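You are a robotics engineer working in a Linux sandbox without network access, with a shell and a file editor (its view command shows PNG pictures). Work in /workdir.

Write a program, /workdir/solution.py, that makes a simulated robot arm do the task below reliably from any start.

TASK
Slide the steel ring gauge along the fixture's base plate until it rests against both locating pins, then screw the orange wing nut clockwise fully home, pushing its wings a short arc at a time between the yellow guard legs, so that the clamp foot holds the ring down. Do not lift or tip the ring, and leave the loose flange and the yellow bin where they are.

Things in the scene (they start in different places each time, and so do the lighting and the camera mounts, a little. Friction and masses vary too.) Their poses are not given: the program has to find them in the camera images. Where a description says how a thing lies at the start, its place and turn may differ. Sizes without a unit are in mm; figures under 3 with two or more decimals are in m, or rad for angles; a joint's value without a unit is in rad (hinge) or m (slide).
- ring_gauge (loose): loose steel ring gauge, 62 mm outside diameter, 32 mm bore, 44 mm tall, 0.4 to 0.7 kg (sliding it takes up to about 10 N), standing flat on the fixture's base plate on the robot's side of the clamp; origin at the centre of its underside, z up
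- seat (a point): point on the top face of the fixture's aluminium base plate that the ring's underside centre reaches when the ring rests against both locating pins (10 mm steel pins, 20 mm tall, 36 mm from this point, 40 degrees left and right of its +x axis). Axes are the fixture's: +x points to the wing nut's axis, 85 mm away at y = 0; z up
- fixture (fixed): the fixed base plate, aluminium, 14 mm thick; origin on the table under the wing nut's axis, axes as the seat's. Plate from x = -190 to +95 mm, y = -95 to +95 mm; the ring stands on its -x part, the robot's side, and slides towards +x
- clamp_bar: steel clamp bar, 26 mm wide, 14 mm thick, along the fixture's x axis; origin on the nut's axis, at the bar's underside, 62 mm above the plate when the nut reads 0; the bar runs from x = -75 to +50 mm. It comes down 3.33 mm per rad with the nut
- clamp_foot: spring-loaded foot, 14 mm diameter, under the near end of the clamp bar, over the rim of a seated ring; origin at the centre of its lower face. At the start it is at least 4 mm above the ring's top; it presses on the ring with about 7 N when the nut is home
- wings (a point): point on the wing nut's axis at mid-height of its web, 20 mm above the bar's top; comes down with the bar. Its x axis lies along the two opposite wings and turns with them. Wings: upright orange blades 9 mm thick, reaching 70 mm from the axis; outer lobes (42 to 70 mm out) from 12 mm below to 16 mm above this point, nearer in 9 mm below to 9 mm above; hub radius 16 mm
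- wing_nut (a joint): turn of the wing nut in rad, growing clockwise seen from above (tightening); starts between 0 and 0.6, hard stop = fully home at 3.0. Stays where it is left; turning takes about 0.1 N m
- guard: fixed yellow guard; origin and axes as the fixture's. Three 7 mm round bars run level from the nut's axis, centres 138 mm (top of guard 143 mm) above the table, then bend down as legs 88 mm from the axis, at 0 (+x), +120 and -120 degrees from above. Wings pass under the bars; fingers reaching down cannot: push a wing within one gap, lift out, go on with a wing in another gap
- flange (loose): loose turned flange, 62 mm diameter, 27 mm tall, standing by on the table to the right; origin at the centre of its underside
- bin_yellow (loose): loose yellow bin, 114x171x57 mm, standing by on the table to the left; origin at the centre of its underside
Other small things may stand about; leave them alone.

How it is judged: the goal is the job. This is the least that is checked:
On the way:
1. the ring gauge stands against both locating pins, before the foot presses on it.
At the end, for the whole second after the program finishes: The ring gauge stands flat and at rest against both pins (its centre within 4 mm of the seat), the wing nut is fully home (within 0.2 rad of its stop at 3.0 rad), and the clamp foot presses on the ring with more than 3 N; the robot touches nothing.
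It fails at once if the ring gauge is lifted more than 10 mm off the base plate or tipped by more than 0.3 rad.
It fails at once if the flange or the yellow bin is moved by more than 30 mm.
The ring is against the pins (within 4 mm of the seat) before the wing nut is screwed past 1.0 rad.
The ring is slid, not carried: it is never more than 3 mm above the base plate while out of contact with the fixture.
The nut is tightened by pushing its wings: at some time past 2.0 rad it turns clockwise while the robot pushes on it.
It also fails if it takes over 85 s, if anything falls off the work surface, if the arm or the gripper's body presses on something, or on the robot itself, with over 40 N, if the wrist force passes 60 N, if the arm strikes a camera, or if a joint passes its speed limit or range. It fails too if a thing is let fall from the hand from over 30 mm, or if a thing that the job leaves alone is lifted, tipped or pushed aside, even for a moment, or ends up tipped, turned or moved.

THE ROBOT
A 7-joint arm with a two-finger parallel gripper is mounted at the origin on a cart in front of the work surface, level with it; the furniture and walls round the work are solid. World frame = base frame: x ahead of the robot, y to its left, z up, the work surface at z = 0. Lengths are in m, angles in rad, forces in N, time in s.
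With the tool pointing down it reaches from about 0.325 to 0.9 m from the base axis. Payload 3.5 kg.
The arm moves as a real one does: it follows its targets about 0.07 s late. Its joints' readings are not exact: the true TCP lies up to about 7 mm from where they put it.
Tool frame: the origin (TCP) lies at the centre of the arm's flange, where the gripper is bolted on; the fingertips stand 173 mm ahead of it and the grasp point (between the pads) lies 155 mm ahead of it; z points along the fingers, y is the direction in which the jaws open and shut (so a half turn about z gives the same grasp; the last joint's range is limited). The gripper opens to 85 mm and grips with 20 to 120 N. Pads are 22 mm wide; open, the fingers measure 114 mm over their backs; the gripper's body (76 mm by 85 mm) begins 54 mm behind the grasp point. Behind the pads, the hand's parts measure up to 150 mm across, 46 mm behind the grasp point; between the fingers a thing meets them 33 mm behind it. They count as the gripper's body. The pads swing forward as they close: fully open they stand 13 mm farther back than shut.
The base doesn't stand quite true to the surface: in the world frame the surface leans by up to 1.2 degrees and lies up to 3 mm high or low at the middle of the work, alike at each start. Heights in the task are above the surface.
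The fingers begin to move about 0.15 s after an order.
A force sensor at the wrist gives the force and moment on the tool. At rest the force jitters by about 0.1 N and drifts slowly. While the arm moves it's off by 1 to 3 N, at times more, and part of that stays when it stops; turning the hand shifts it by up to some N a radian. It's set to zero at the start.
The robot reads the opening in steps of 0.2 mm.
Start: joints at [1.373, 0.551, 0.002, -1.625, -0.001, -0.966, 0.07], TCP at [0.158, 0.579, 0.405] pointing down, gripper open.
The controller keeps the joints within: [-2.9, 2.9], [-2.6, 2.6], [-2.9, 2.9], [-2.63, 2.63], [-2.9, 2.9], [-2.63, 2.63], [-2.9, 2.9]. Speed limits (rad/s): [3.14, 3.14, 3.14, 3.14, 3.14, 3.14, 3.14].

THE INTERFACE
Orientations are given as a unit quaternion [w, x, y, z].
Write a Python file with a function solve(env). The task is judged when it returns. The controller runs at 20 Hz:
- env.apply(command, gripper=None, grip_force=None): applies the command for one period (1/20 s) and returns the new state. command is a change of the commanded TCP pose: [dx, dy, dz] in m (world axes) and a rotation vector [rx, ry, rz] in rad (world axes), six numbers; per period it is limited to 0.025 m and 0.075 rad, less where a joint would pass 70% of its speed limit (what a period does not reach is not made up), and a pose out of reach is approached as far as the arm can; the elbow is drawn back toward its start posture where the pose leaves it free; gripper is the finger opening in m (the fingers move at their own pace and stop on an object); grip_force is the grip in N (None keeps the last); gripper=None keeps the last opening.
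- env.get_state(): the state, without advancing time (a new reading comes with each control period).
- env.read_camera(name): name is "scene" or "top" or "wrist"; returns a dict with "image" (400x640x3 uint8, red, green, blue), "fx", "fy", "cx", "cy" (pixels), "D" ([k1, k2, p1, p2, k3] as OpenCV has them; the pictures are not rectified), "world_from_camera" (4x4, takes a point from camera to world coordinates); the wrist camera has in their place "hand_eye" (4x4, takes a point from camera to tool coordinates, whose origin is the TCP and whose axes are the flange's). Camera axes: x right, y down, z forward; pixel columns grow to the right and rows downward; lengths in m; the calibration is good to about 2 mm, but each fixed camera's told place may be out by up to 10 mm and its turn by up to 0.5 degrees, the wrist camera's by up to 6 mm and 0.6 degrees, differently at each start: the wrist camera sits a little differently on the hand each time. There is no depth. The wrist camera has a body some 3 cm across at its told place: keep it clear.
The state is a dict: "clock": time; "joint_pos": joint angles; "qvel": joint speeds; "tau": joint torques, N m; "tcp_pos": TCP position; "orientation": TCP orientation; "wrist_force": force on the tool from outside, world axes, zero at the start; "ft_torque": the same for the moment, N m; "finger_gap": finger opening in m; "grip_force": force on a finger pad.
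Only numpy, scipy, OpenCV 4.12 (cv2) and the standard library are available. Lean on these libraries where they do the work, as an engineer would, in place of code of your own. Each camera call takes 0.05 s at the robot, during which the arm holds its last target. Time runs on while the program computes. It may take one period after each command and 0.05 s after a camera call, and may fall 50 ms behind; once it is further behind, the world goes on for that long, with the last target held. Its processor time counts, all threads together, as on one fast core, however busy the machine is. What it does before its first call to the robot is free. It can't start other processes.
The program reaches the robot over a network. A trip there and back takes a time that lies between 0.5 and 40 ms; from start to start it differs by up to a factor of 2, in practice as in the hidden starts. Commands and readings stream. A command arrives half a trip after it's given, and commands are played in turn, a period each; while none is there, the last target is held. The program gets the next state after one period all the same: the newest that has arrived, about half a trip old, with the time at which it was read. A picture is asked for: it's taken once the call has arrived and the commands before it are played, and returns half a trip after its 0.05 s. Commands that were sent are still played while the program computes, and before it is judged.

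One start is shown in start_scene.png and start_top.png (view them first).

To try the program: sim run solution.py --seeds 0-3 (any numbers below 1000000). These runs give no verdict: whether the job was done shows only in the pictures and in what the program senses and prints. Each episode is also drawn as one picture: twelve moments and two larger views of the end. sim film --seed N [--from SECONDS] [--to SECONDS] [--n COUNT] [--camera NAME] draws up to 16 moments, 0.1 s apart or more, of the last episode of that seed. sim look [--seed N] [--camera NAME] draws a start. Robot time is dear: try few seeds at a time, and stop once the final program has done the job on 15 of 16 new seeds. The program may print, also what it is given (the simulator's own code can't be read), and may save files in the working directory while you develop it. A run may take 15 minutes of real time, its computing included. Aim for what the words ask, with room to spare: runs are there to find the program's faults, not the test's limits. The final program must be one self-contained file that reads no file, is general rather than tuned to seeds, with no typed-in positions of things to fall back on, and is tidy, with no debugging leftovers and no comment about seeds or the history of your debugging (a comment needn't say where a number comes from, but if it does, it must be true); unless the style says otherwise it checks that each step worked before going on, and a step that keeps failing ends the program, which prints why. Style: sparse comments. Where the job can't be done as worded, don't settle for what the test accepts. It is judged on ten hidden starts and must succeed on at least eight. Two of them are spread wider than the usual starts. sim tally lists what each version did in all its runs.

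View /workdir/start_scene.png

View /workdir/start_top.png

```bash
cd /workdir; ls -la; sim --help; sim run --help; sim look --help; sim film --help; nproc; python3 -c "import cv2,scipy,numpy;print(cv2.__version__,scipy.__version__,numpy.__version__)"; pip list 2>/dev/null
```

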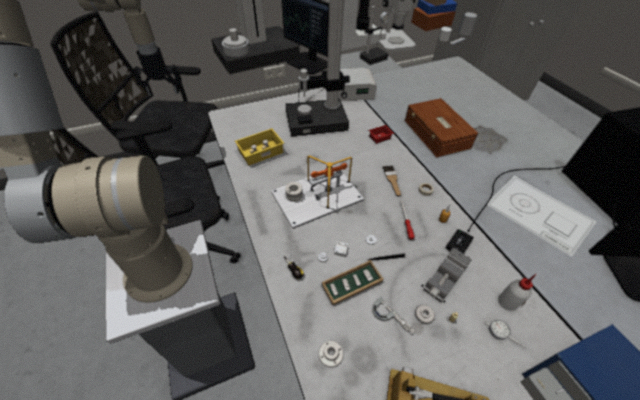

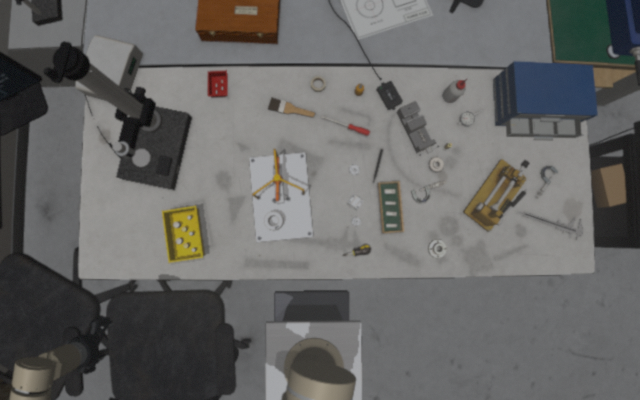

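```text
total 760
drwxr-xr-x  3 agent agent   4096 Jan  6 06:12 .
drwxr-xr-x 23 root  root    4096 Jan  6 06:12 ..
drwxr-xr-x  2 agent agent   4096 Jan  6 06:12 pics
-rw-r--r--  1 agent agent 443775 Jan  1  1970 start_scene.png
-rw-r--r--  1 agent agent 319241 Jan  1  1970 start_top.png
usage: sim [-h] {run,look,film,tally} ...

positional arguments:
  {run,look,film,tally}

options:
  -h, --help            show this help message and exit
usage: sim run [-h] [--seeds SEEDS] [--film] program

positional arguments:
  program

options:
  -h, --help     show this help message and exit
  --seeds SEEDS
  --film
usage: sim look [-h] [--seed SEED] [--camera CAMERA]

options:
  -h, --help       show this help message and exit
  --seed SEED
  --camera CAMERA
usage: sim film [-h] [--seed SEED] [--from START] [--to STOP] [--n N]
                [--camera CAMERA]

options:
  -h, --help       show this help message and exit
  --seed SEED
  --from START
  --to STOP
  --n N
  --camera CAMERA
4
4.12.0 1.16.1 2.3.5
```

```bash
cd /workdir; mkdir -p d; cat > probe.py <<'E'
import numpy as np, cv2, pickle, time
def solve(env):
    s=env.get_state(); print(s)
    o={'s':s}
    for n in ['scene','top','wrist']:
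        c=env.read_camera(n); o[n]=c
        print(n,{k:(np.round(v,4) if k!='image' else v.shape) for k,v in c.items()})
    pickle.dump(o,open('d/p_%d.pkl'%int(time.time()*1000),'wb'))
E
sim run probe.py --seeds 0-5; ls d pics; sim look --seed 0 --camera wrist
```

```text
seed 0: ran (1.57 s)
  peaks (forces smoothed over 0.04 s; joint_speed as a share of its limit): {'wrist_N': 0.19, 'joint_speed': 0.0}
  printed:
    {'clock': 0.0, 'joint_pos': array([ 1.37258471e+00,  5.51421209e-01,  3.23815597e-03, -1.62993167e+00,
           -7.15376422e-06, -9.65494339e-01,  7.03038533e-02]), 'qvel': array([-2.52312110e-03, -1.47542431e-04, -1.61053960e-03,  3.73949688e-05,
           -3.85315703e-05,  1.07800213e-04, -3.95929940e-05]), 'tau': array([ 9.19513427e-01, -7.08063195e+01, -5.55442425e+00,  1.67962431e+01,
           -1.14375151e+00, -1.56205561e-01,  2.12095036e-02]), 'tcp_pos': array([0.15653575, 0.57717403, 0.40278715]), 'orientation': array([ 0.00110282,  0.79444534,  0.60732939, -0.00252878]), 'wrist_force': array([0., 0., 0.]), 'ft_torque': array([-0.00158176, -0.00102314, -0.00237922]), 'grip_force': 0.0, 'finger_gap': 0.08542799999999999}
    scene {'image': (400, 640, 3), 'fx': np.float64(335.7261), 'fy': np.float64(335.7261), 'cx': np.float64(316.8857), 'cy': np.float64(200.5528), 'D': array([0.0135, 0.    , 0.    , 0.    , 0.    ]), 'world_from_camera': array([[ 0.9086, -0.3169,  0.2721,  0.214 ],
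           [-0.4173, -0.6603,  0.6244, -0.6821],
           [-0.0182, -0.6808, -0.7322,  0.883 ],
           [ 0.    ,  0.    ,  0.    ,  1.    ]])}
    top {'image': (400, 640, 3), 'fx': np.float64(418.7915), 'fy': np.float64(418.7915), 'cx': np.float64(317.1868), 'cy': np.float64(203.8674), 'D': array([-0.0956,  0.    ,  0.    ,  0.    ,  0.    ]), 'world_from_camera': array([[-1.0000e-04, -9.9740e-01,  7.2300e-02,  4.4160e-01],
           [-9.9990e-01,  1.0000e-03,  1.3300e-02,  1.3000e-03],
           [-1.3300e-02, -7.2300e-02, -9.9730e-01,  1.4065e+00],
           [ 0.0000e+00,  0.0000e+00,  0.0000e+00,  1.0000e+00]])}
    wrist {'image': (400, 640, 3), 'fx': np.float64(384.8332), 'fy': np.float64(384.8332), 'cx': np.float64(323.1424), 'cy': np.float64(200.4611), 'D': array([0.0022, 0.    , 0.    , 0.    , 0.    ]), 'hand_eye': array([[ 1.300e-03, -9.625e-01, -2.714e-01,  6.730e-02],
           [ 1.000e+00,  1.400e-03, -1.000e-04, -1.450e-02],
           [ 5.000e-04, -2.714e-01,  9.625e-01,  3.110e-02],
           [ 0.000e+00,  0.000e+00,  0.000e+00,  1.000e+00]])}
seed 1: ran (1.67 s, 0.12 s of it while the program computed)
  peaks (forces smoothed over 0.04 s; joint_speed as a share of its limit): {'wrist_N': 0.19, 'joint_speed': 0.0}
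  printed:
    {'clock': 0.0, 'joint_pos': array([ 1.37258686e+00,  5.51423185e-01,  3.23514853e-03, -1.62993382e+00,
           -6.54457731e-06, -9.65488635e-01,  7.02995908e-02]), 'qvel': array([-2.42804747e-03,  9.39105432e-05, -3.70119474e-04,  5.99845888e-04,
            4.30802725e-05, -3.85706140e-04,  1.46673572e-04]), 'tau': array([ 9.22595854e-01, -7.07833833e+01, -5.54339799e+00,  1.68235461e+01,
           -1.12332025e+00, -1.47396459e-01,  2.08503846e-02]), 'tcp_pos': array([0.15653579, 0.5771739 , 0.40278549]), 'orientation': array([ 0.0011027 ,  0.79444428,  0.60733078, -0.00252784]), 'wrist_force': array([0., 0., 0.]), 'ft_torque': array([ 0.00234784, -0.00537176,  0.00158929]), 'grip_force': 0.0, 'finger_gap': 0.08542799999999999}
    scene {'image': (400, 640, 3), 'fx': np.float64(335.7261), 'fy': np.float64(335.7261), 'cx': np.float64(316.8857), 'cy': np.float64(200.5528), 'D': array([0.0135, 0.    , 0.    , 0.    , 0.    ]), 'world_from_camera': array([[ 0.9085, -0.301 ,  0.2899,  0.2319],
           [-0.4179, -0.6631,  0.621 , -0.6625],
           [ 0.0053, -0.6853, -0.7282,  0.8824],
           [ 0.    ,  0.    ,  0.    ,  1.    ]])}
    top {'image': (400, 640, 3), 'fx': np.float64(418.7915), 'fy': np.float64(418.7915), 'cx': np.float64(317.1868), 'cy': np.float64(203.8674), 'D': array([-0.0956,  0.    ,  0.    ,  0.    ,  0.    ]), 'world_from_camera': array([[-0.0191, -0.9987,  0.0481,  0.4365],
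           [-0.9998,  0.0196,  0.0106, -0.0078],
           [-0.0115, -0.0479, -0.9988,  1.3986],
           [ 0.    ,  0.    ,  0.    ,  1.    ]])}
    wrist {'image': (400, 640, 3), 'fx': np.float64(384.8332), 'fy': np.float64(384.8332), 'cx': np.float64(323.1424), 'cy': np.float64(200.4611), 'D': array([0.0022, 0.    , 0.    , 0.    , 0.    ]), 'hand_eye': array([[ 1.300e-03, -9.625e-01, -2.714e-01,  6.730e-02],
           [ 1.000e+00,  1.400e-03, -1.000e-04, -1.450e-02],
           [ 5.000e-04, -2.714e-01,  9.625e-01,  3.110e-02],
           [ 0.000e+00,  0.000e+00,  0.000e+00,  1.000e+00]])}
seed 2: ran (1.57 s)
  peaks (forces smoothed over 0.04 s; joint_speed as a share of its limit): {'wrist_N': 0.19, 'joint_speed': 0.0}
  printed:
    {'clock': 0.0, 'joint_pos': array([ 1.37258977e+00,  5.51423259e-01,  3.23653550e-03, -1.62993188e+00,
           -8.89080587e-06, -9.65486905e-01,  7.03010280e-02]), 'qvel': array([-1.46767376e-03,  3.53315557e-04, -6.82462823e-04, -4.36590342e-04,
           -3.71795849e-05, -7.17446568e-04, -5.43003997e-05]), 'tau': array([ 9.19099650e-01, -7.08044361e+01, -5.57767793e+00,  1.67959929e+01,
           -1.13746790e+00, -1.54648915e-01, -3.59960635e-03]), 'tcp_pos': array([0.15653404, 0.57717572, 0.40278608]), 'orientation': array([ 0.00110196,  0.79444308,  0.60733237, -0.00252609]), 'wrist_force': array([0., 0., 0.]), 'ft_torque': array([ 0.0005913 ,  0.00308483, -0.00168011]), 'grip_force': 0.0, 'finger_gap': 0.08542799999999999}
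    scene {'image': (400, 640, 3), 'fx': np.float64(335.7261), 'fy': np.float64(335.7261), 'cx': np.float64(316.8857), 'cy': np.float64(200.5528), 'D': array([0.0135, 0.    , 0.    , 0.    , 0.    ]), 'world_from_camera': array([[ 0.9139, -0.2923,  0.2818,  0.208 ],
           [-0.4059, -0.6741,  0.6171, -0.6792],
           [ 0.0096, -0.6784, -0.7347,  0.8876],
           [ 0.    ,  0.    ,  0.    ,  1.    ]])}
    top {'image': (400, 640, 3), 'fx': np.float64(418.7915), 'fy': np.float64(418.7915), 'cx': np.float64(317.1868), 'cy': np.float64(203.8674), 'D': array([-0.0956,  0.    ,  0.    ,  0.    ,  0.    ]), 'world_from_camera': array([[-0.0299, -0.997 ,  0.0719,  0.4258],
           [-0.9993,  0.0313,  0.0184, -0.0177],
           [-0.0206, -0.0713, -0.9972,  1.4317],
           [ 0.    ,  0.    ,  0.    ,  1.    ]])}
    wrist {'image': (400, 640, 3), 'fx': np.float64(384.8332), 'fy': np.float64(384.8332), 'cx': np.float64(323.1424), 'cy': np.float64(200.4611), 'D': array([0.0022, 0.    , 0.    , 0.    , 0.    ]), 'hand_eye': array([[ 1.300e-03, -9.625e-01, -2.714e-01,  6.730e-02],
           [ 1.000e+00,  1.400e-03, -1.000e-04, -1.450e-02],
           [ 5.000e-04, -2.714e-01,  9.625e-01,  3.110e-02],
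           [ 0.000e+00,  0.000e+00,  0.000e+00,  1.000e+00]])}
seed 3: ran (1.75 s, 0.21 s of it while the program computed)
  peaks (forces smoothed over 0.04 s; joint_speed as a share of its limit): {'wrist_N': 0.19, 'joint_speed': 0.0}
  printed:
    {'clock': 0.0, 'joint_pos': array([ 1.37258768e+00,  5.51422871e-01,  3.23438160e-03, -1.62993212e+00,
           -3.64214684e-06, -9.65489771e-01,  7.03017080e-02]), 'qvel': array([-0.00180705,  0.00048163, -0.00120039, -0.00028521, -0.00035217,
           -0.0012748 , -0.00013909]), 'tau': array([ 9.42385856e-01, -7.07946415e+01, -5.56570320e+00,  1.67750464e+01,
           -1.13806420e+00, -1.41336178e-01,  2.56372644e-02]), 'tcp_pos': array([0.15653535, 0.57717428, 0.40278614]), 'orientation': array([ 0.00110167,  0.79444538,  0.60732934, -0.00252817]), 'wrist_force': array([0., 0., 0.]), 'ft_torque': array([-0.00156259, -0.00217228, -0.0033218 ]), 'grip_force': 0.0, 'finger_gap': 0.08542799999999999}
    scene {'image': (400, 640, 3), 'fx': np.float64(335.7261), 'fy': np.float64(335.7261), 'cx': np.float64(316.8857), 'cy': np.float64(200.5528), 'D': array([0.0135, 0.    , 0.    , 0.    , 0.    ]), 'world_from_camera': array([[ 0.9272, -0.2553,  0.2741,  0.2188],
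           [-0.3735, -0.6845,  0.626 , -0.6667],
           [ 0.0278, -0.6828, -0.73  ,  0.8925],
           [ 0.    ,  0.    ,  0.    ,  1.    ]])}
    top {'image': (400, 640, 3), 'fx': np.float64(418.7915), 'fy': np.float64(418.7915), 'cx': np.float64(317.1868), 'cy': np.float64(203.8674), 'D': array([-0.0956,  0.    ,  0.    ,  0.    ,  0.    ]), 'world_from_camera': array([[-0.0122, -0.9984,  0.0558,  0.4407],
           [-0.9998,  0.0131,  0.0148, -0.0178],
           [-0.0155, -0.0556, -0.9983,  1.426 ],
           [ 0.    ,  0.    ,  0.    ,  1.    ]])}
    wrist {'image': (400, 640, 3), 'fx': np.float64(384.8332), 'fy': np.float64(384.8332), 'cx': np.float64(323.1424), 'cy': np.float64(200.4611), 'D': array([0.0022, 0.    , 0.    , 0.    , 0.    ]), 'hand_eye': array([[ 1.300e-03, -9.625e-01, -2.714e-01,  6.730e-02],
           [ 1.000e+00,  1.400e-03, -1.000e-04, -1.450e-02],
           [ 5.000e-04, -2.714e-01,  9.625e-01,  3.110e-02],
           [ 0.000e+00,  0.000e+00,  0.000e+00,  1.000e+00]])}
seed 4: ran (1.78 s, 0.23 s of it while the program computed)
  peaks (forces smoothed over 0.04 s; joint_speed as a share of its limit): {'wrist_N': 0.19, 'joint_speed': 0.0}
  printed:
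    {'clock': 0.0, 'joint_pos': array([ 1.37258737e+00,  5.51423276e-01,  3.23592654e-03, -1.62993039e+00,
           -6.09473077e-06, -9.65489918e-01,  7.02970283e-02]), 'qvel': array([-0.00206094, -0.00016699, -0.00137057,  0.00019073, -0.00010281,
           -0.00100945, -0.00014077]), 'tau': array([ 9.27330698e-01, -7.08229985e+01, -5.57408483e+00,  1.68001991e+01,
           -1.14849815e+00, -1.24453894e-01, -9.15589417e-03]), 'tcp_pos': array([0.15653531, 0.57717526, 0.40278645]), 'orientation': array([ 0.00110173,  0.79444323,  0.60733216, -0.00252733]), 'wrist_force': array([0., 0., 0.]), 'ft_torque': array([ 0.00616997, -0.00443153,  0.00662584]), 'grip_force': 0.0, 'finger_gap': 0.08542799999999999}
    scene {'image': (400, 640, 3), 'fx': np.float64(335.7261), 'fy': np.float64(335.7261), 'cx': np.float64(316.8857), 'cy': np.float64(200.5528), 'D': array([0.0135, 0.    , 0.    , 0.    , 0.    ]), 'world_from_camera': array([[ 0.9118, -0.3039,  0.276 ,  0.2246],
           [-0.4105, -0.6875,  0.5991, -0.6573],
           [ 0.0076, -0.6595, -0.7516,  0.9076],
           [ 0.    ,  0.    ,  0.    ,  1.    ]])}
    top {'image': (400, 640, 3), 'fx': np.float64(418.7915), 'fy': np.float64(418.7915), 'cx': np.float64(317.1868), 'cy': np.float64(203.8674), 'D': array([-0.0956,  0.    ,  0.    ,  0.    ,  0.    ]), 'world_from_camera': array([[-0.0355, -0.9966,  0.0745,  0.4396],
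           [-0.9993,  0.0361,  0.0064, -0.0101],
           [-0.0091, -0.0742, -0.9972,  1.3935],
           [ 0.    ,  0.    ,  0.    ,  1.    ]])}
    wrist {'image': (400, 640, 3), 'fx': np.float64(384.8332), 'fy': np.float64(384.8332), 'cx': np.float64(323.1424), 'cy': np.float64(200.4611), 'D': array([0.0022, 0.    , 0.    , 0.    , 0.    ]), 'hand_eye': array([[ 1.300e-03, -9.625e-01, -2.714e-01,  6.730e-02],
           [ 1.000e+00,  1.400e-03, -1.000e-04, -1.450e-02],
           [ 5.000e-04, -2.714e-01,  9.625e-01,  3.110e-02],
           [ 0.000e+00,  0.000e+00,  0.000e+00,  1.000e+00]])}
seed 5: ran (1.73 s, 0.19 s of it while the program computed)
  peaks (forces smoothed over 0.04 s; joint_speed as a share of its limit): {'wrist_N': 0.19, 'joint_speed': 0.0}
  printed:
    {'clock': 0.0, 'joint_pos': array([ 1.37258784e+00,  5.51420989e-01,  3.23536580e-03, -1.62993541e+00,
           -5.68506782e-06, -9.65492628e-01,  7.02963751e-02]), 'qvel': array([-2.19185651e-03, -4.54598391e-04, -8.74382742e-04,  2.72597829e-05,
           -6.55868625e-05, -1.69921230e-03, -5.17724490e-04]), 'tau': array([ 9.36897323e-01, -7.08285693e+01, -5.55306345e+00,  1.67644890e+01,
           -1.15263704e+00, -1.60345079e-01,  3.05694137e-02]), 'tcp_pos': array([0.15653474, 0.57717272, 0.40278624]), 'orientation': array([ 0.00110351,  0.7944431 ,  0.60733232, -0.00252938]), 'wrist_force': array([0., 0., 0.]), 'ft_torque': array([-0.00052143,  0.00139571,  0.00223734]), 'grip_force': 0.0, 'finger_gap': 0.08542799999999999}
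    scene {'image': (400, 640, 3), 'fx': np.float64(335.7261), 'fy': np.float64(335.7261), 'cx': np.float64(316.8857), 'cy': np.float64(200.5528), 'D': array([0.0135, 0.    , 0.    , 0.    , 0.    ]), 'world_from_camera': array([[ 0.8992, -0.3188,  0.2998,  0.2228],
           [-0.4376, -0.6493,  0.622 , -0.6519],
           [-0.0036, -0.6905, -0.7233,  0.8831],
           [ 0.    ,  0.    ,  0.    ,  1.    ]])}
    top {'image': (400, 640, 3), 'fx': np.float64(418.7915), 'fy': np.float64(418.7915), 'cx': np.float64(317.1868), 'cy': np.float64(203.8674), 'D': array([-0.0956,  0.    ,  0.    ,  0.    ,  0.    ]), 'world_from_camera': array([[-0.0225, -0.9964,  0.0814,  0.4149],
           [-0.9997,  0.0234,  0.0104, -0.0111],
           [-0.0123, -0.0812, -0.9966,  1.4243],
           [ 0.    ,  0.    ,  0.    ,  1.    ]])}
    wrist {'image': (400, 640, 3), 'fx': np.float64(384.8332), 'fy': np.float64(384.8332), 'cx': np.float64(323.1424), 'cy': np.float64(200.4611), 'D': array([0.0022, 0.    , 0.    , 0.    , 0.    ]), 'hand_eye': array([[ 1.300e-03, -9.625e-01, -2.714e-01,  6.730e-02],
           [ 1.000e+00,  1.400e-03, -1.000e-04, -1.440e-02],
           [ 5.000e-04, -2.714e-01,  9.625e-01,  3.110e-02],
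           [ 0.000e+00,  0.000e+00,  0.000e+00,  1.000e+00]])}
6 run
d:
p_1799216049872.pkl
p_1799216051405.pkl
p_1799216053063.pkl
p_1799216054257.pkl
p_1799216071541.pkl
p_1799216077974.pkl

pics:
picture: /workdir/pics/look_1.png
```

```bash
cd /workdir; cat > v.py <<'E'
import pickle,glob,cv2,numpy as np
T=[];S=[]
for f in sorted(glob.glob('d/p_*.pkl')):
    o=pickle.load(open(f,'rb'))
    T.append(cv2.resize(o['top']['image'][110:290,190:370],None,fx=3,fy=3,interpolation=cv2.INTER_CUBIC))
    S.append(cv2.resize(o['scene']['image'][120:255,250:385],None,fx=4,fy=4,interpolation=cv2.INTER_CUBIC))
for n,X in(('t',T),('s',S)):
    cv2.imwrite(f'd/{n}.png',np.vstack([np.hstack(X[:3]),np.hstack(X[3:])])[...,::-1])
E
python3 v.py
```

View /workdir/d/t.png

View /workdir/d/s.png

View /workdir/pics/look_1.png

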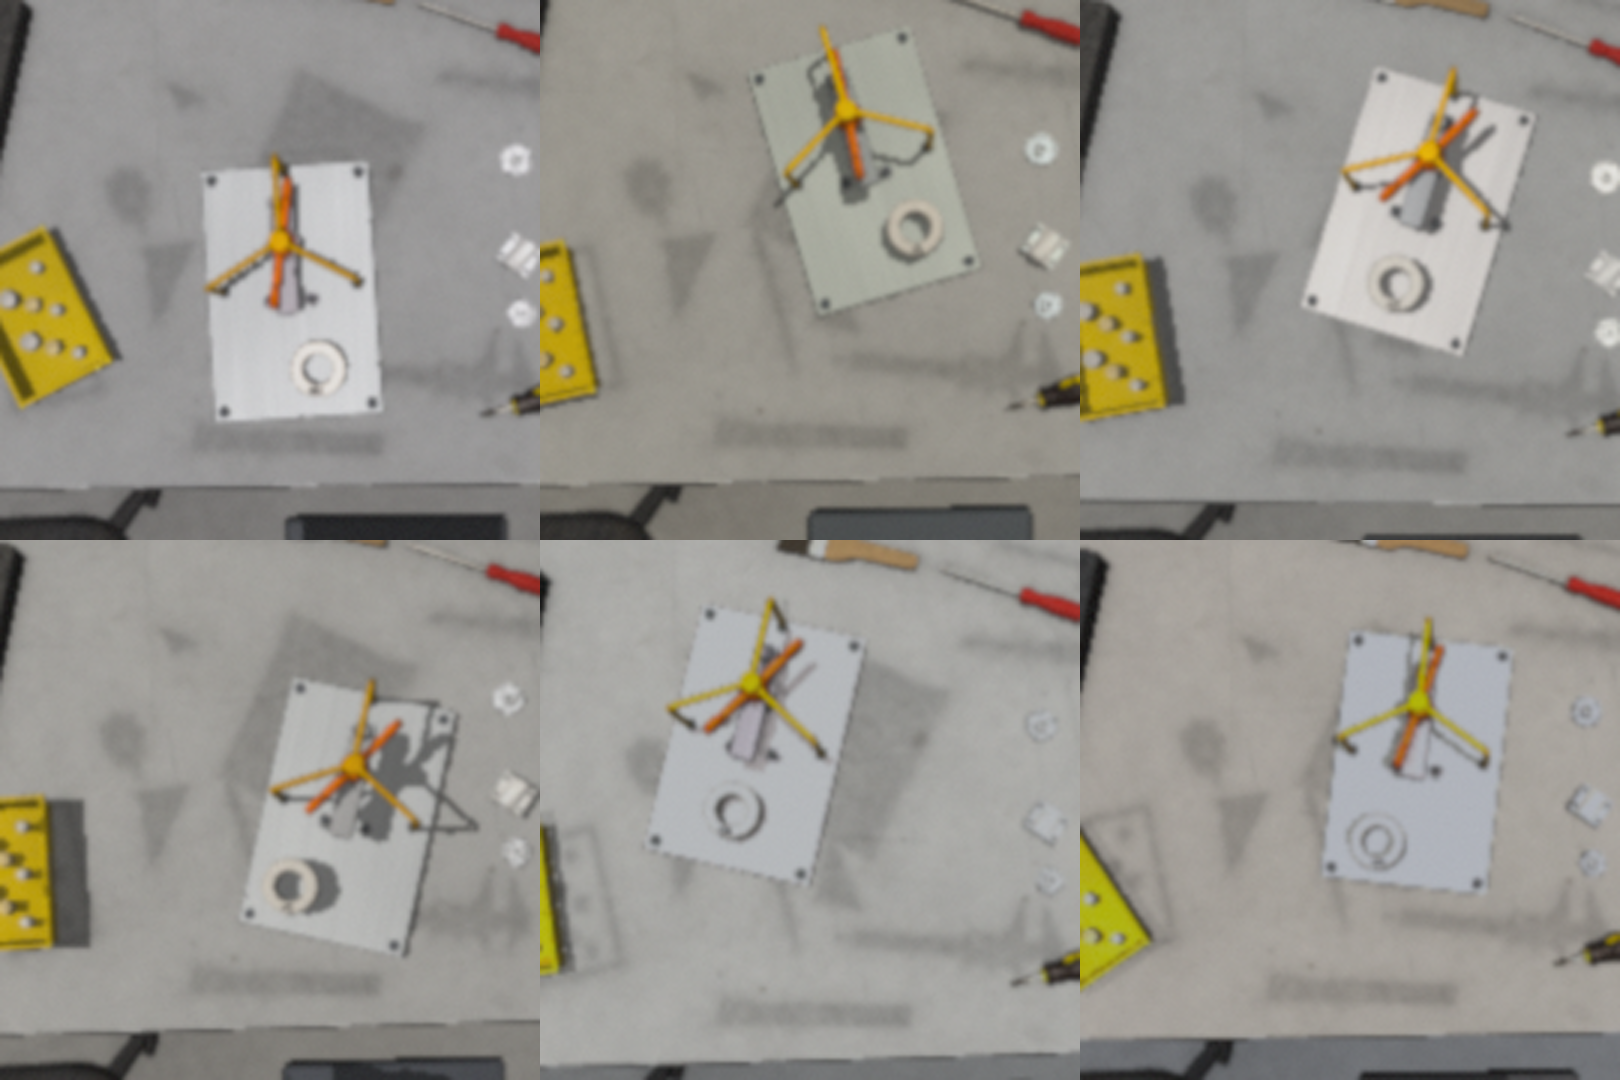

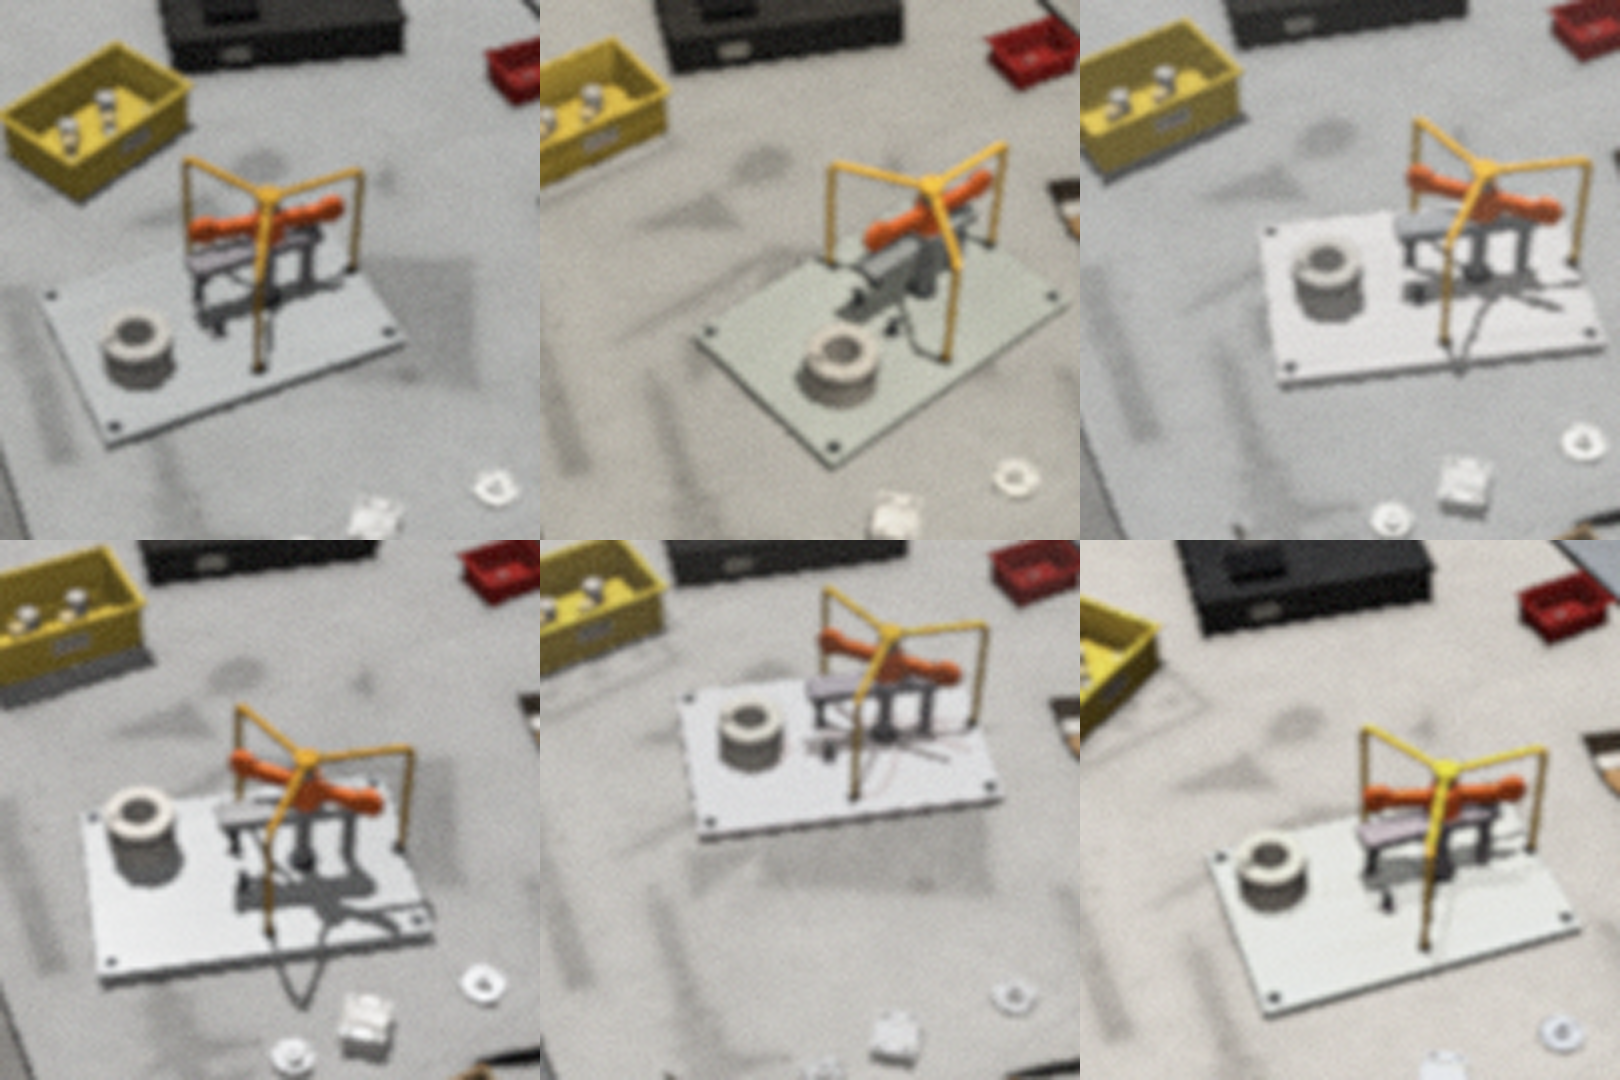

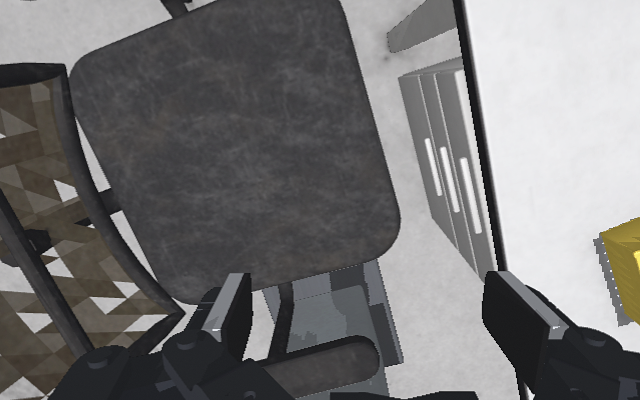

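```bash
cd /workdir; cat > base.py <<'E'
import cv2
import numpy as np
from scipy.ndimage import map_coordinates
from scipy.optimize import least_squares
from scipy.spatial.transform import Rotation as Rot
cv2.setNumThreads(1)
DT = 0.05
TIP = 0.173
GUARD_Z, GUARD_R = 0.138, 0.088

def pose(p, r):
    T = np.eye(4)
    T[:3, :3], T[:3, 3] = r.as_matrix(), p
    return T

def transform(T, pts):
    return np.asarray(pts, float) @ T[:3, :3].T + T[:3, 3]

def down(yaw):
    return Rot.from_euler("xz", [np.pi, yaw])

def project(cam, T, pts):
    p = transform(np.linalg.inv(T), pts)
    xy = p[..., :2] / p[..., 2:]
    r2 = (xy ** 2).sum(-1, keepdims=True)
    return xy * (1 + cam["D"][0] * r2) * [cam["fx"], cam["fy"]] + [cam["cx"], cam["cy"]]

def find_guard(cam):
    step=0.002
    xs, ys = np.arange(0.25, 0.95, step), np.arange(-0.45, 0.55, step)
    X, Y = np.meshgrid(xs, ys)
    uv = project(cam, cam["world_from_camera"], np.dstack([X, Y, np.full_like(X, GUARD_Z)])).astype(np.float32)
    img = cv2.remap(cam["image"], uv, None, cv2.INTER_LINEAR).astype(np.float32)
    yellow = np.minimum(img[..., 0], img[..., 1]) - img[..., 2]
    yellow = cv2.morphologyEx(yellow, cv2.MORPH_TOPHAT, np.ones((11, 11)))
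    n = 50
    best = (-1,)
    for yaw in np.radians(np.arange(-58, 60, 2)):
        t = np.zeros((2*n+1, 2*n+1), np.uint8)
        for a in yaw + np.radians([0, 120, 240]):
            cv2.line(t, (n*16, n*16), tuple(int(16*(n + GUARD_R/step*v)) for v in (np.cos(a), np.sin(a))), 255, 3, cv2.LINE_AA, 4)
        _, s, _, (i, j) = cv2.minMaxLoc(cv2.matchTemplate(yellow, t.astype(np.float32), cv2.TM_CCOEFF_NORMED))
        best = max(best, (s, xs[i+n], ys[j+n], yaw))
    return best

class Arm:
    def __init__(self, env):
        self.env = env
        self.s = env.get_state()
        self.p, self.r = self.measured()
    def measured(self):
        return np.array(self.s["tcp_pos"]), Rot.from_quat(self.s["orientation"], scalar_first=True)
    def step(self, p, r, **kw):
        self.s = self.env.apply(np.r_[p - self.p, (r * self.r.inv()).as_rotvec()], **kw)
        self.p, self.r = p, r
    def hold(self, n, **kw):
        for _ in range(n): self.step(self.p, self.r, **kw)
    def move(self, p, r, v=0.25, w=1.0):
        p0, r0 = self.p, self.r
        rv = (r * r0.inv()).as_rotvec()
        d=np.linalg.norm(p-p0)
        n = int(np.ceil(max(1.5*d/v, 1.5*np.linalg.norm(rv)/w, np.sqrt(6*d/1.0), 0.1) / DT))
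        for k in range(1, n+1):
            u = k/n; u = u*u*(3-2*u)
            self.step(p0 + u*(p-p0), Rot.from_rotvec(u*rv)*r0)
E
cat > t1.py <<'E'
exec(open('base.py').read())
import pickle,glob,time
for f in sorted(glob.glob('d/p_*.pkl')):
    t=time.time();print(find_guard(pickle.load(open(f,'rb'))['top']),time.time()-t)
E
python3 t1.py
cat base.py > probe.py; cat >> probe.py <<'E'
import pickle,time
def solve(env):
    a=Arm(env)
    top=env.read_camera('top')
    s,x,y,yaw=find_guard(top)
    F=pose([x,y,0],Rot.from_euler('z',yaw))
    out={'top':top,'F':F,'views':[]}
    def snap():
        for k in range(3):
            a.hold(4); p,r=a.measured()
            print(round(a.s['clock'],2),np.round((p-a.p)*1e3,2),np.round((r*a.r.inv()).as_rotvec()*1e3,1),np.round(a.s['wrist_force'],2))
        print(np.round(a.s['joint_pos'],2))
        c=env.read_camera('wrist'); c['tcp']=pose(p,r); out['views'].append(c)
    c=transform(F,[-0.05,0,0])
    for d,h,back in [(80,.44,0.02),(0,.46,0.0),(-80,.44,0.02),(0,.36,0.0)]:
        r=down(yaw+np.radians(d))
        a.move(c+[0,0,h]+r.apply([back,0,0]),r); snap()
    a.hold(20,gripper=0.0); snap(); print(a.s['finger_gap'])
    out['scene']=env.read_camera('scene')
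    pickle.dump(out,open('d/w_%d.pkl'%int(time.time()*1000),'wb'))
E
sim run probe.py --seeds 0-1
```

```text
(0.7911713719367981, np.float64(0.5580000000000003), np.float64(0.10600000000000048), np.float64(0.03490658503988659)) 0.530341625213623
(0.8559662103652954, np.float64(0.6740000000000004), np.float64(0.08000000000000046), np.float64(0.2792526803190927)) 0.30691027641296387
(0.8140478730201721, np.float64(0.6700000000000004), np.float64(0.05400000000000044), np.float64(-0.3141592653589793)) 0.18908905982971191
(0.7957237958908081, np.float64(0.5820000000000003), np.float64(0.03600000000000042), np.float64(-0.24434609527920614)) 0.17256665229797363
(0.8015851378440857, np.float64(0.6820000000000004), np.float64(0.16800000000000054), np.float64(-0.24434609527920614)) 0.17722511291503906
(0.8361730575561523, np.float64(0.6460000000000004), np.float64(0.04400000000000043), np.float64(-0.13962634015954636)) 0.19297027587890625
seed 0: ran (16.65 s, 0.24 s of it while the program computed)
  peaks (forces smoothed over 0.04 s; joint_speed as a share of its limit): {'wrist_N': 0.57, 'joint_speed': 0.29}
  printed:
    4.67 [1.32 2.24 1.65] [ 4.4 -3.4  0.6] [ 0.29 -0.14 -0.23]
    4.87 [1.08 2.06 1.9 ] [ 4.1 -3.2  0.2] [ 0.27 -0.12  0.04]
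    5.07 [0.97 1.83 1.97] [ 4.1 -3.  -0.2] [ 0.27 -0.11 -0.13]
    [ 0.22  0.58 -0.02 -1.46  0.02 -1.1  -0.89]
    7.47 [0.96 1.98 1.97] [-2.7 -4.4 -0.2] [ 1.88 -3.01 -0.16]
    7.67 [0.97 1.72 2.03] [-2.9 -4.5 -0.5] [ 2.02 -2.89 -0.25]
    7.87 [1.02 1.72 1.98] [-2.9 -4.6 -0.5] [ 2.04 -2.91 -0.12]
    [ 0.29  0.59 -0.18 -1.42  0.1  -1.14  0.41]
    10.26 [1.1  1.89 1.91] [-5.2  2.1 -0.2] [-0.89 -4.77 -0.04]
    10.46 [1.05 1.72 2.08] [-5.1  1.9 -0.5] [-0.69 -4.84  0.07]
    10.66 [1.05 1.72 1.99] [-5.2  2.  -0.5] [-0.58 -4.88  0.06]
    [ 0.29  0.62 -0.24 -1.44  0.15 -1.1   1.74]
    13.05 [0.84 1.47 1.83] [-3.3 -4.4  0.3] [ 1.87 -2.98  0.08]
    13.25 [1.11 1.69 1.99] [-3.  -5.3 -0. ] [ 1.88 -2.99  0.12]
    13.45 [1.17 1.83 1.93] [-2.8 -5.6 -0.1] [ 1.69 -2.97  0.13]
    [ 0.11  0.61  0.12 -1.63 -0.09 -0.9   0.57]
    14.74 [1.06 1.77 1.93] [-2.9 -4.8 -0.4] [ 1.75 -3.   -0.03]
    14.94 [1.06 1.78 1.93] [-2.9 -4.8 -0.4] [ 1.7  -3.09  0.03]
    15.14 [1.06 1.77 1.93] [-2.9 -4.8 -0.4] [ 1.7  -2.92  0.04]
    [ 0.14  0.62  0.07 -1.61 -0.06 -0.9   0.54]
    0.0
seed 1: ran (16.47 s, 0.19 s of it while the program computed)
  peaks (forces smoothed over 0.04 s; joint_speed as a share of its limit): {'wrist_N': 0.57, 'joint_speed': 0.29}
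  printed:
    4.56 [1.05 2.22 1.85] [ 5.7 -0.6  0.6] [ 0.35  0.73 -0.04]
    4.76 [1.24 2.1  1.77] [ 5.6 -0.5  0.4] [ 0.36  0.56 -0.14]
    4.96 [1.16 1.87 1.94] [ 5.5 -0.6 -0.1] [ 0.12  0.5  -0.06]
    [ 0.19  0.56  0.02 -1.49 -0.01 -1.09 -1.46]
    7.34 [1.01 2.02 1.98] [ 0.4 -4.8 -0.3] [-1.96 -0.02 -0.03]
    7.54 [1.   1.73 2.05] [ 0.3 -5.3 -0.6] [-1.93 -0.16 -0.01]
    7.74 [1.03 1.72 1.99] [ 0.2 -5.5 -0.5] [-1.81 -0.13  0.14]
    [ 0.27  0.59 -0.15 -1.42  0.09 -1.14 -0.18]
    10.12 [1.09 1.88 1.77] [-5.5 -0.9 -0.2] [-2.68  1.81  0.25]
    10.32 [1.04 1.72 2.07] [-5.4 -1.4 -0.5] [-2.61  1.73  0.05]
    10.53 [1.05 1.72 1.98] [-5.5 -1.2 -0.5] [-2.74  1.78  0.06]
    [ 0.27  0.64 -0.22 -1.4   0.14 -1.12  1.15]
    12.91 [0.84 1.47 1.87] [-0.1 -5.3  0.2] [-1.63  0.02 -0.1 ]
    13.11 [1.11 1.71 1.98] [ 0.2 -6.2 -0. ] [-1.69  0.04  0.17]
    13.31 [1.18 1.83 1.93] [ 0.3 -6.4 -0.1] [-1.56 -0.1   0.12]
    [ 0.09  0.62  0.12 -1.62 -0.09 -0.9  -0.03]
    14.59 [1.06 1.78 1.94] [ 0.2 -5.6 -0.4] [-1.6  -0.05  0.04]
    14.79 [1.06 1.78 1.94] [ 0.2 -5.6 -0.4] [-1.6  -0.12  0.07]
    14.99 [1.06 1.77 1.94] [ 0.2 -5.6 -0.4] [-1.61  0.04  0.06]
    [ 0.13  0.63  0.08 -1.6  -0.06 -0.91 -0.06]
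    0.0
seed 0 drawn, picture: /workdir/pics/film_8_0.png
seed 1 drawn, picture: /workdir/pics/film_8_1.png
2 run
```

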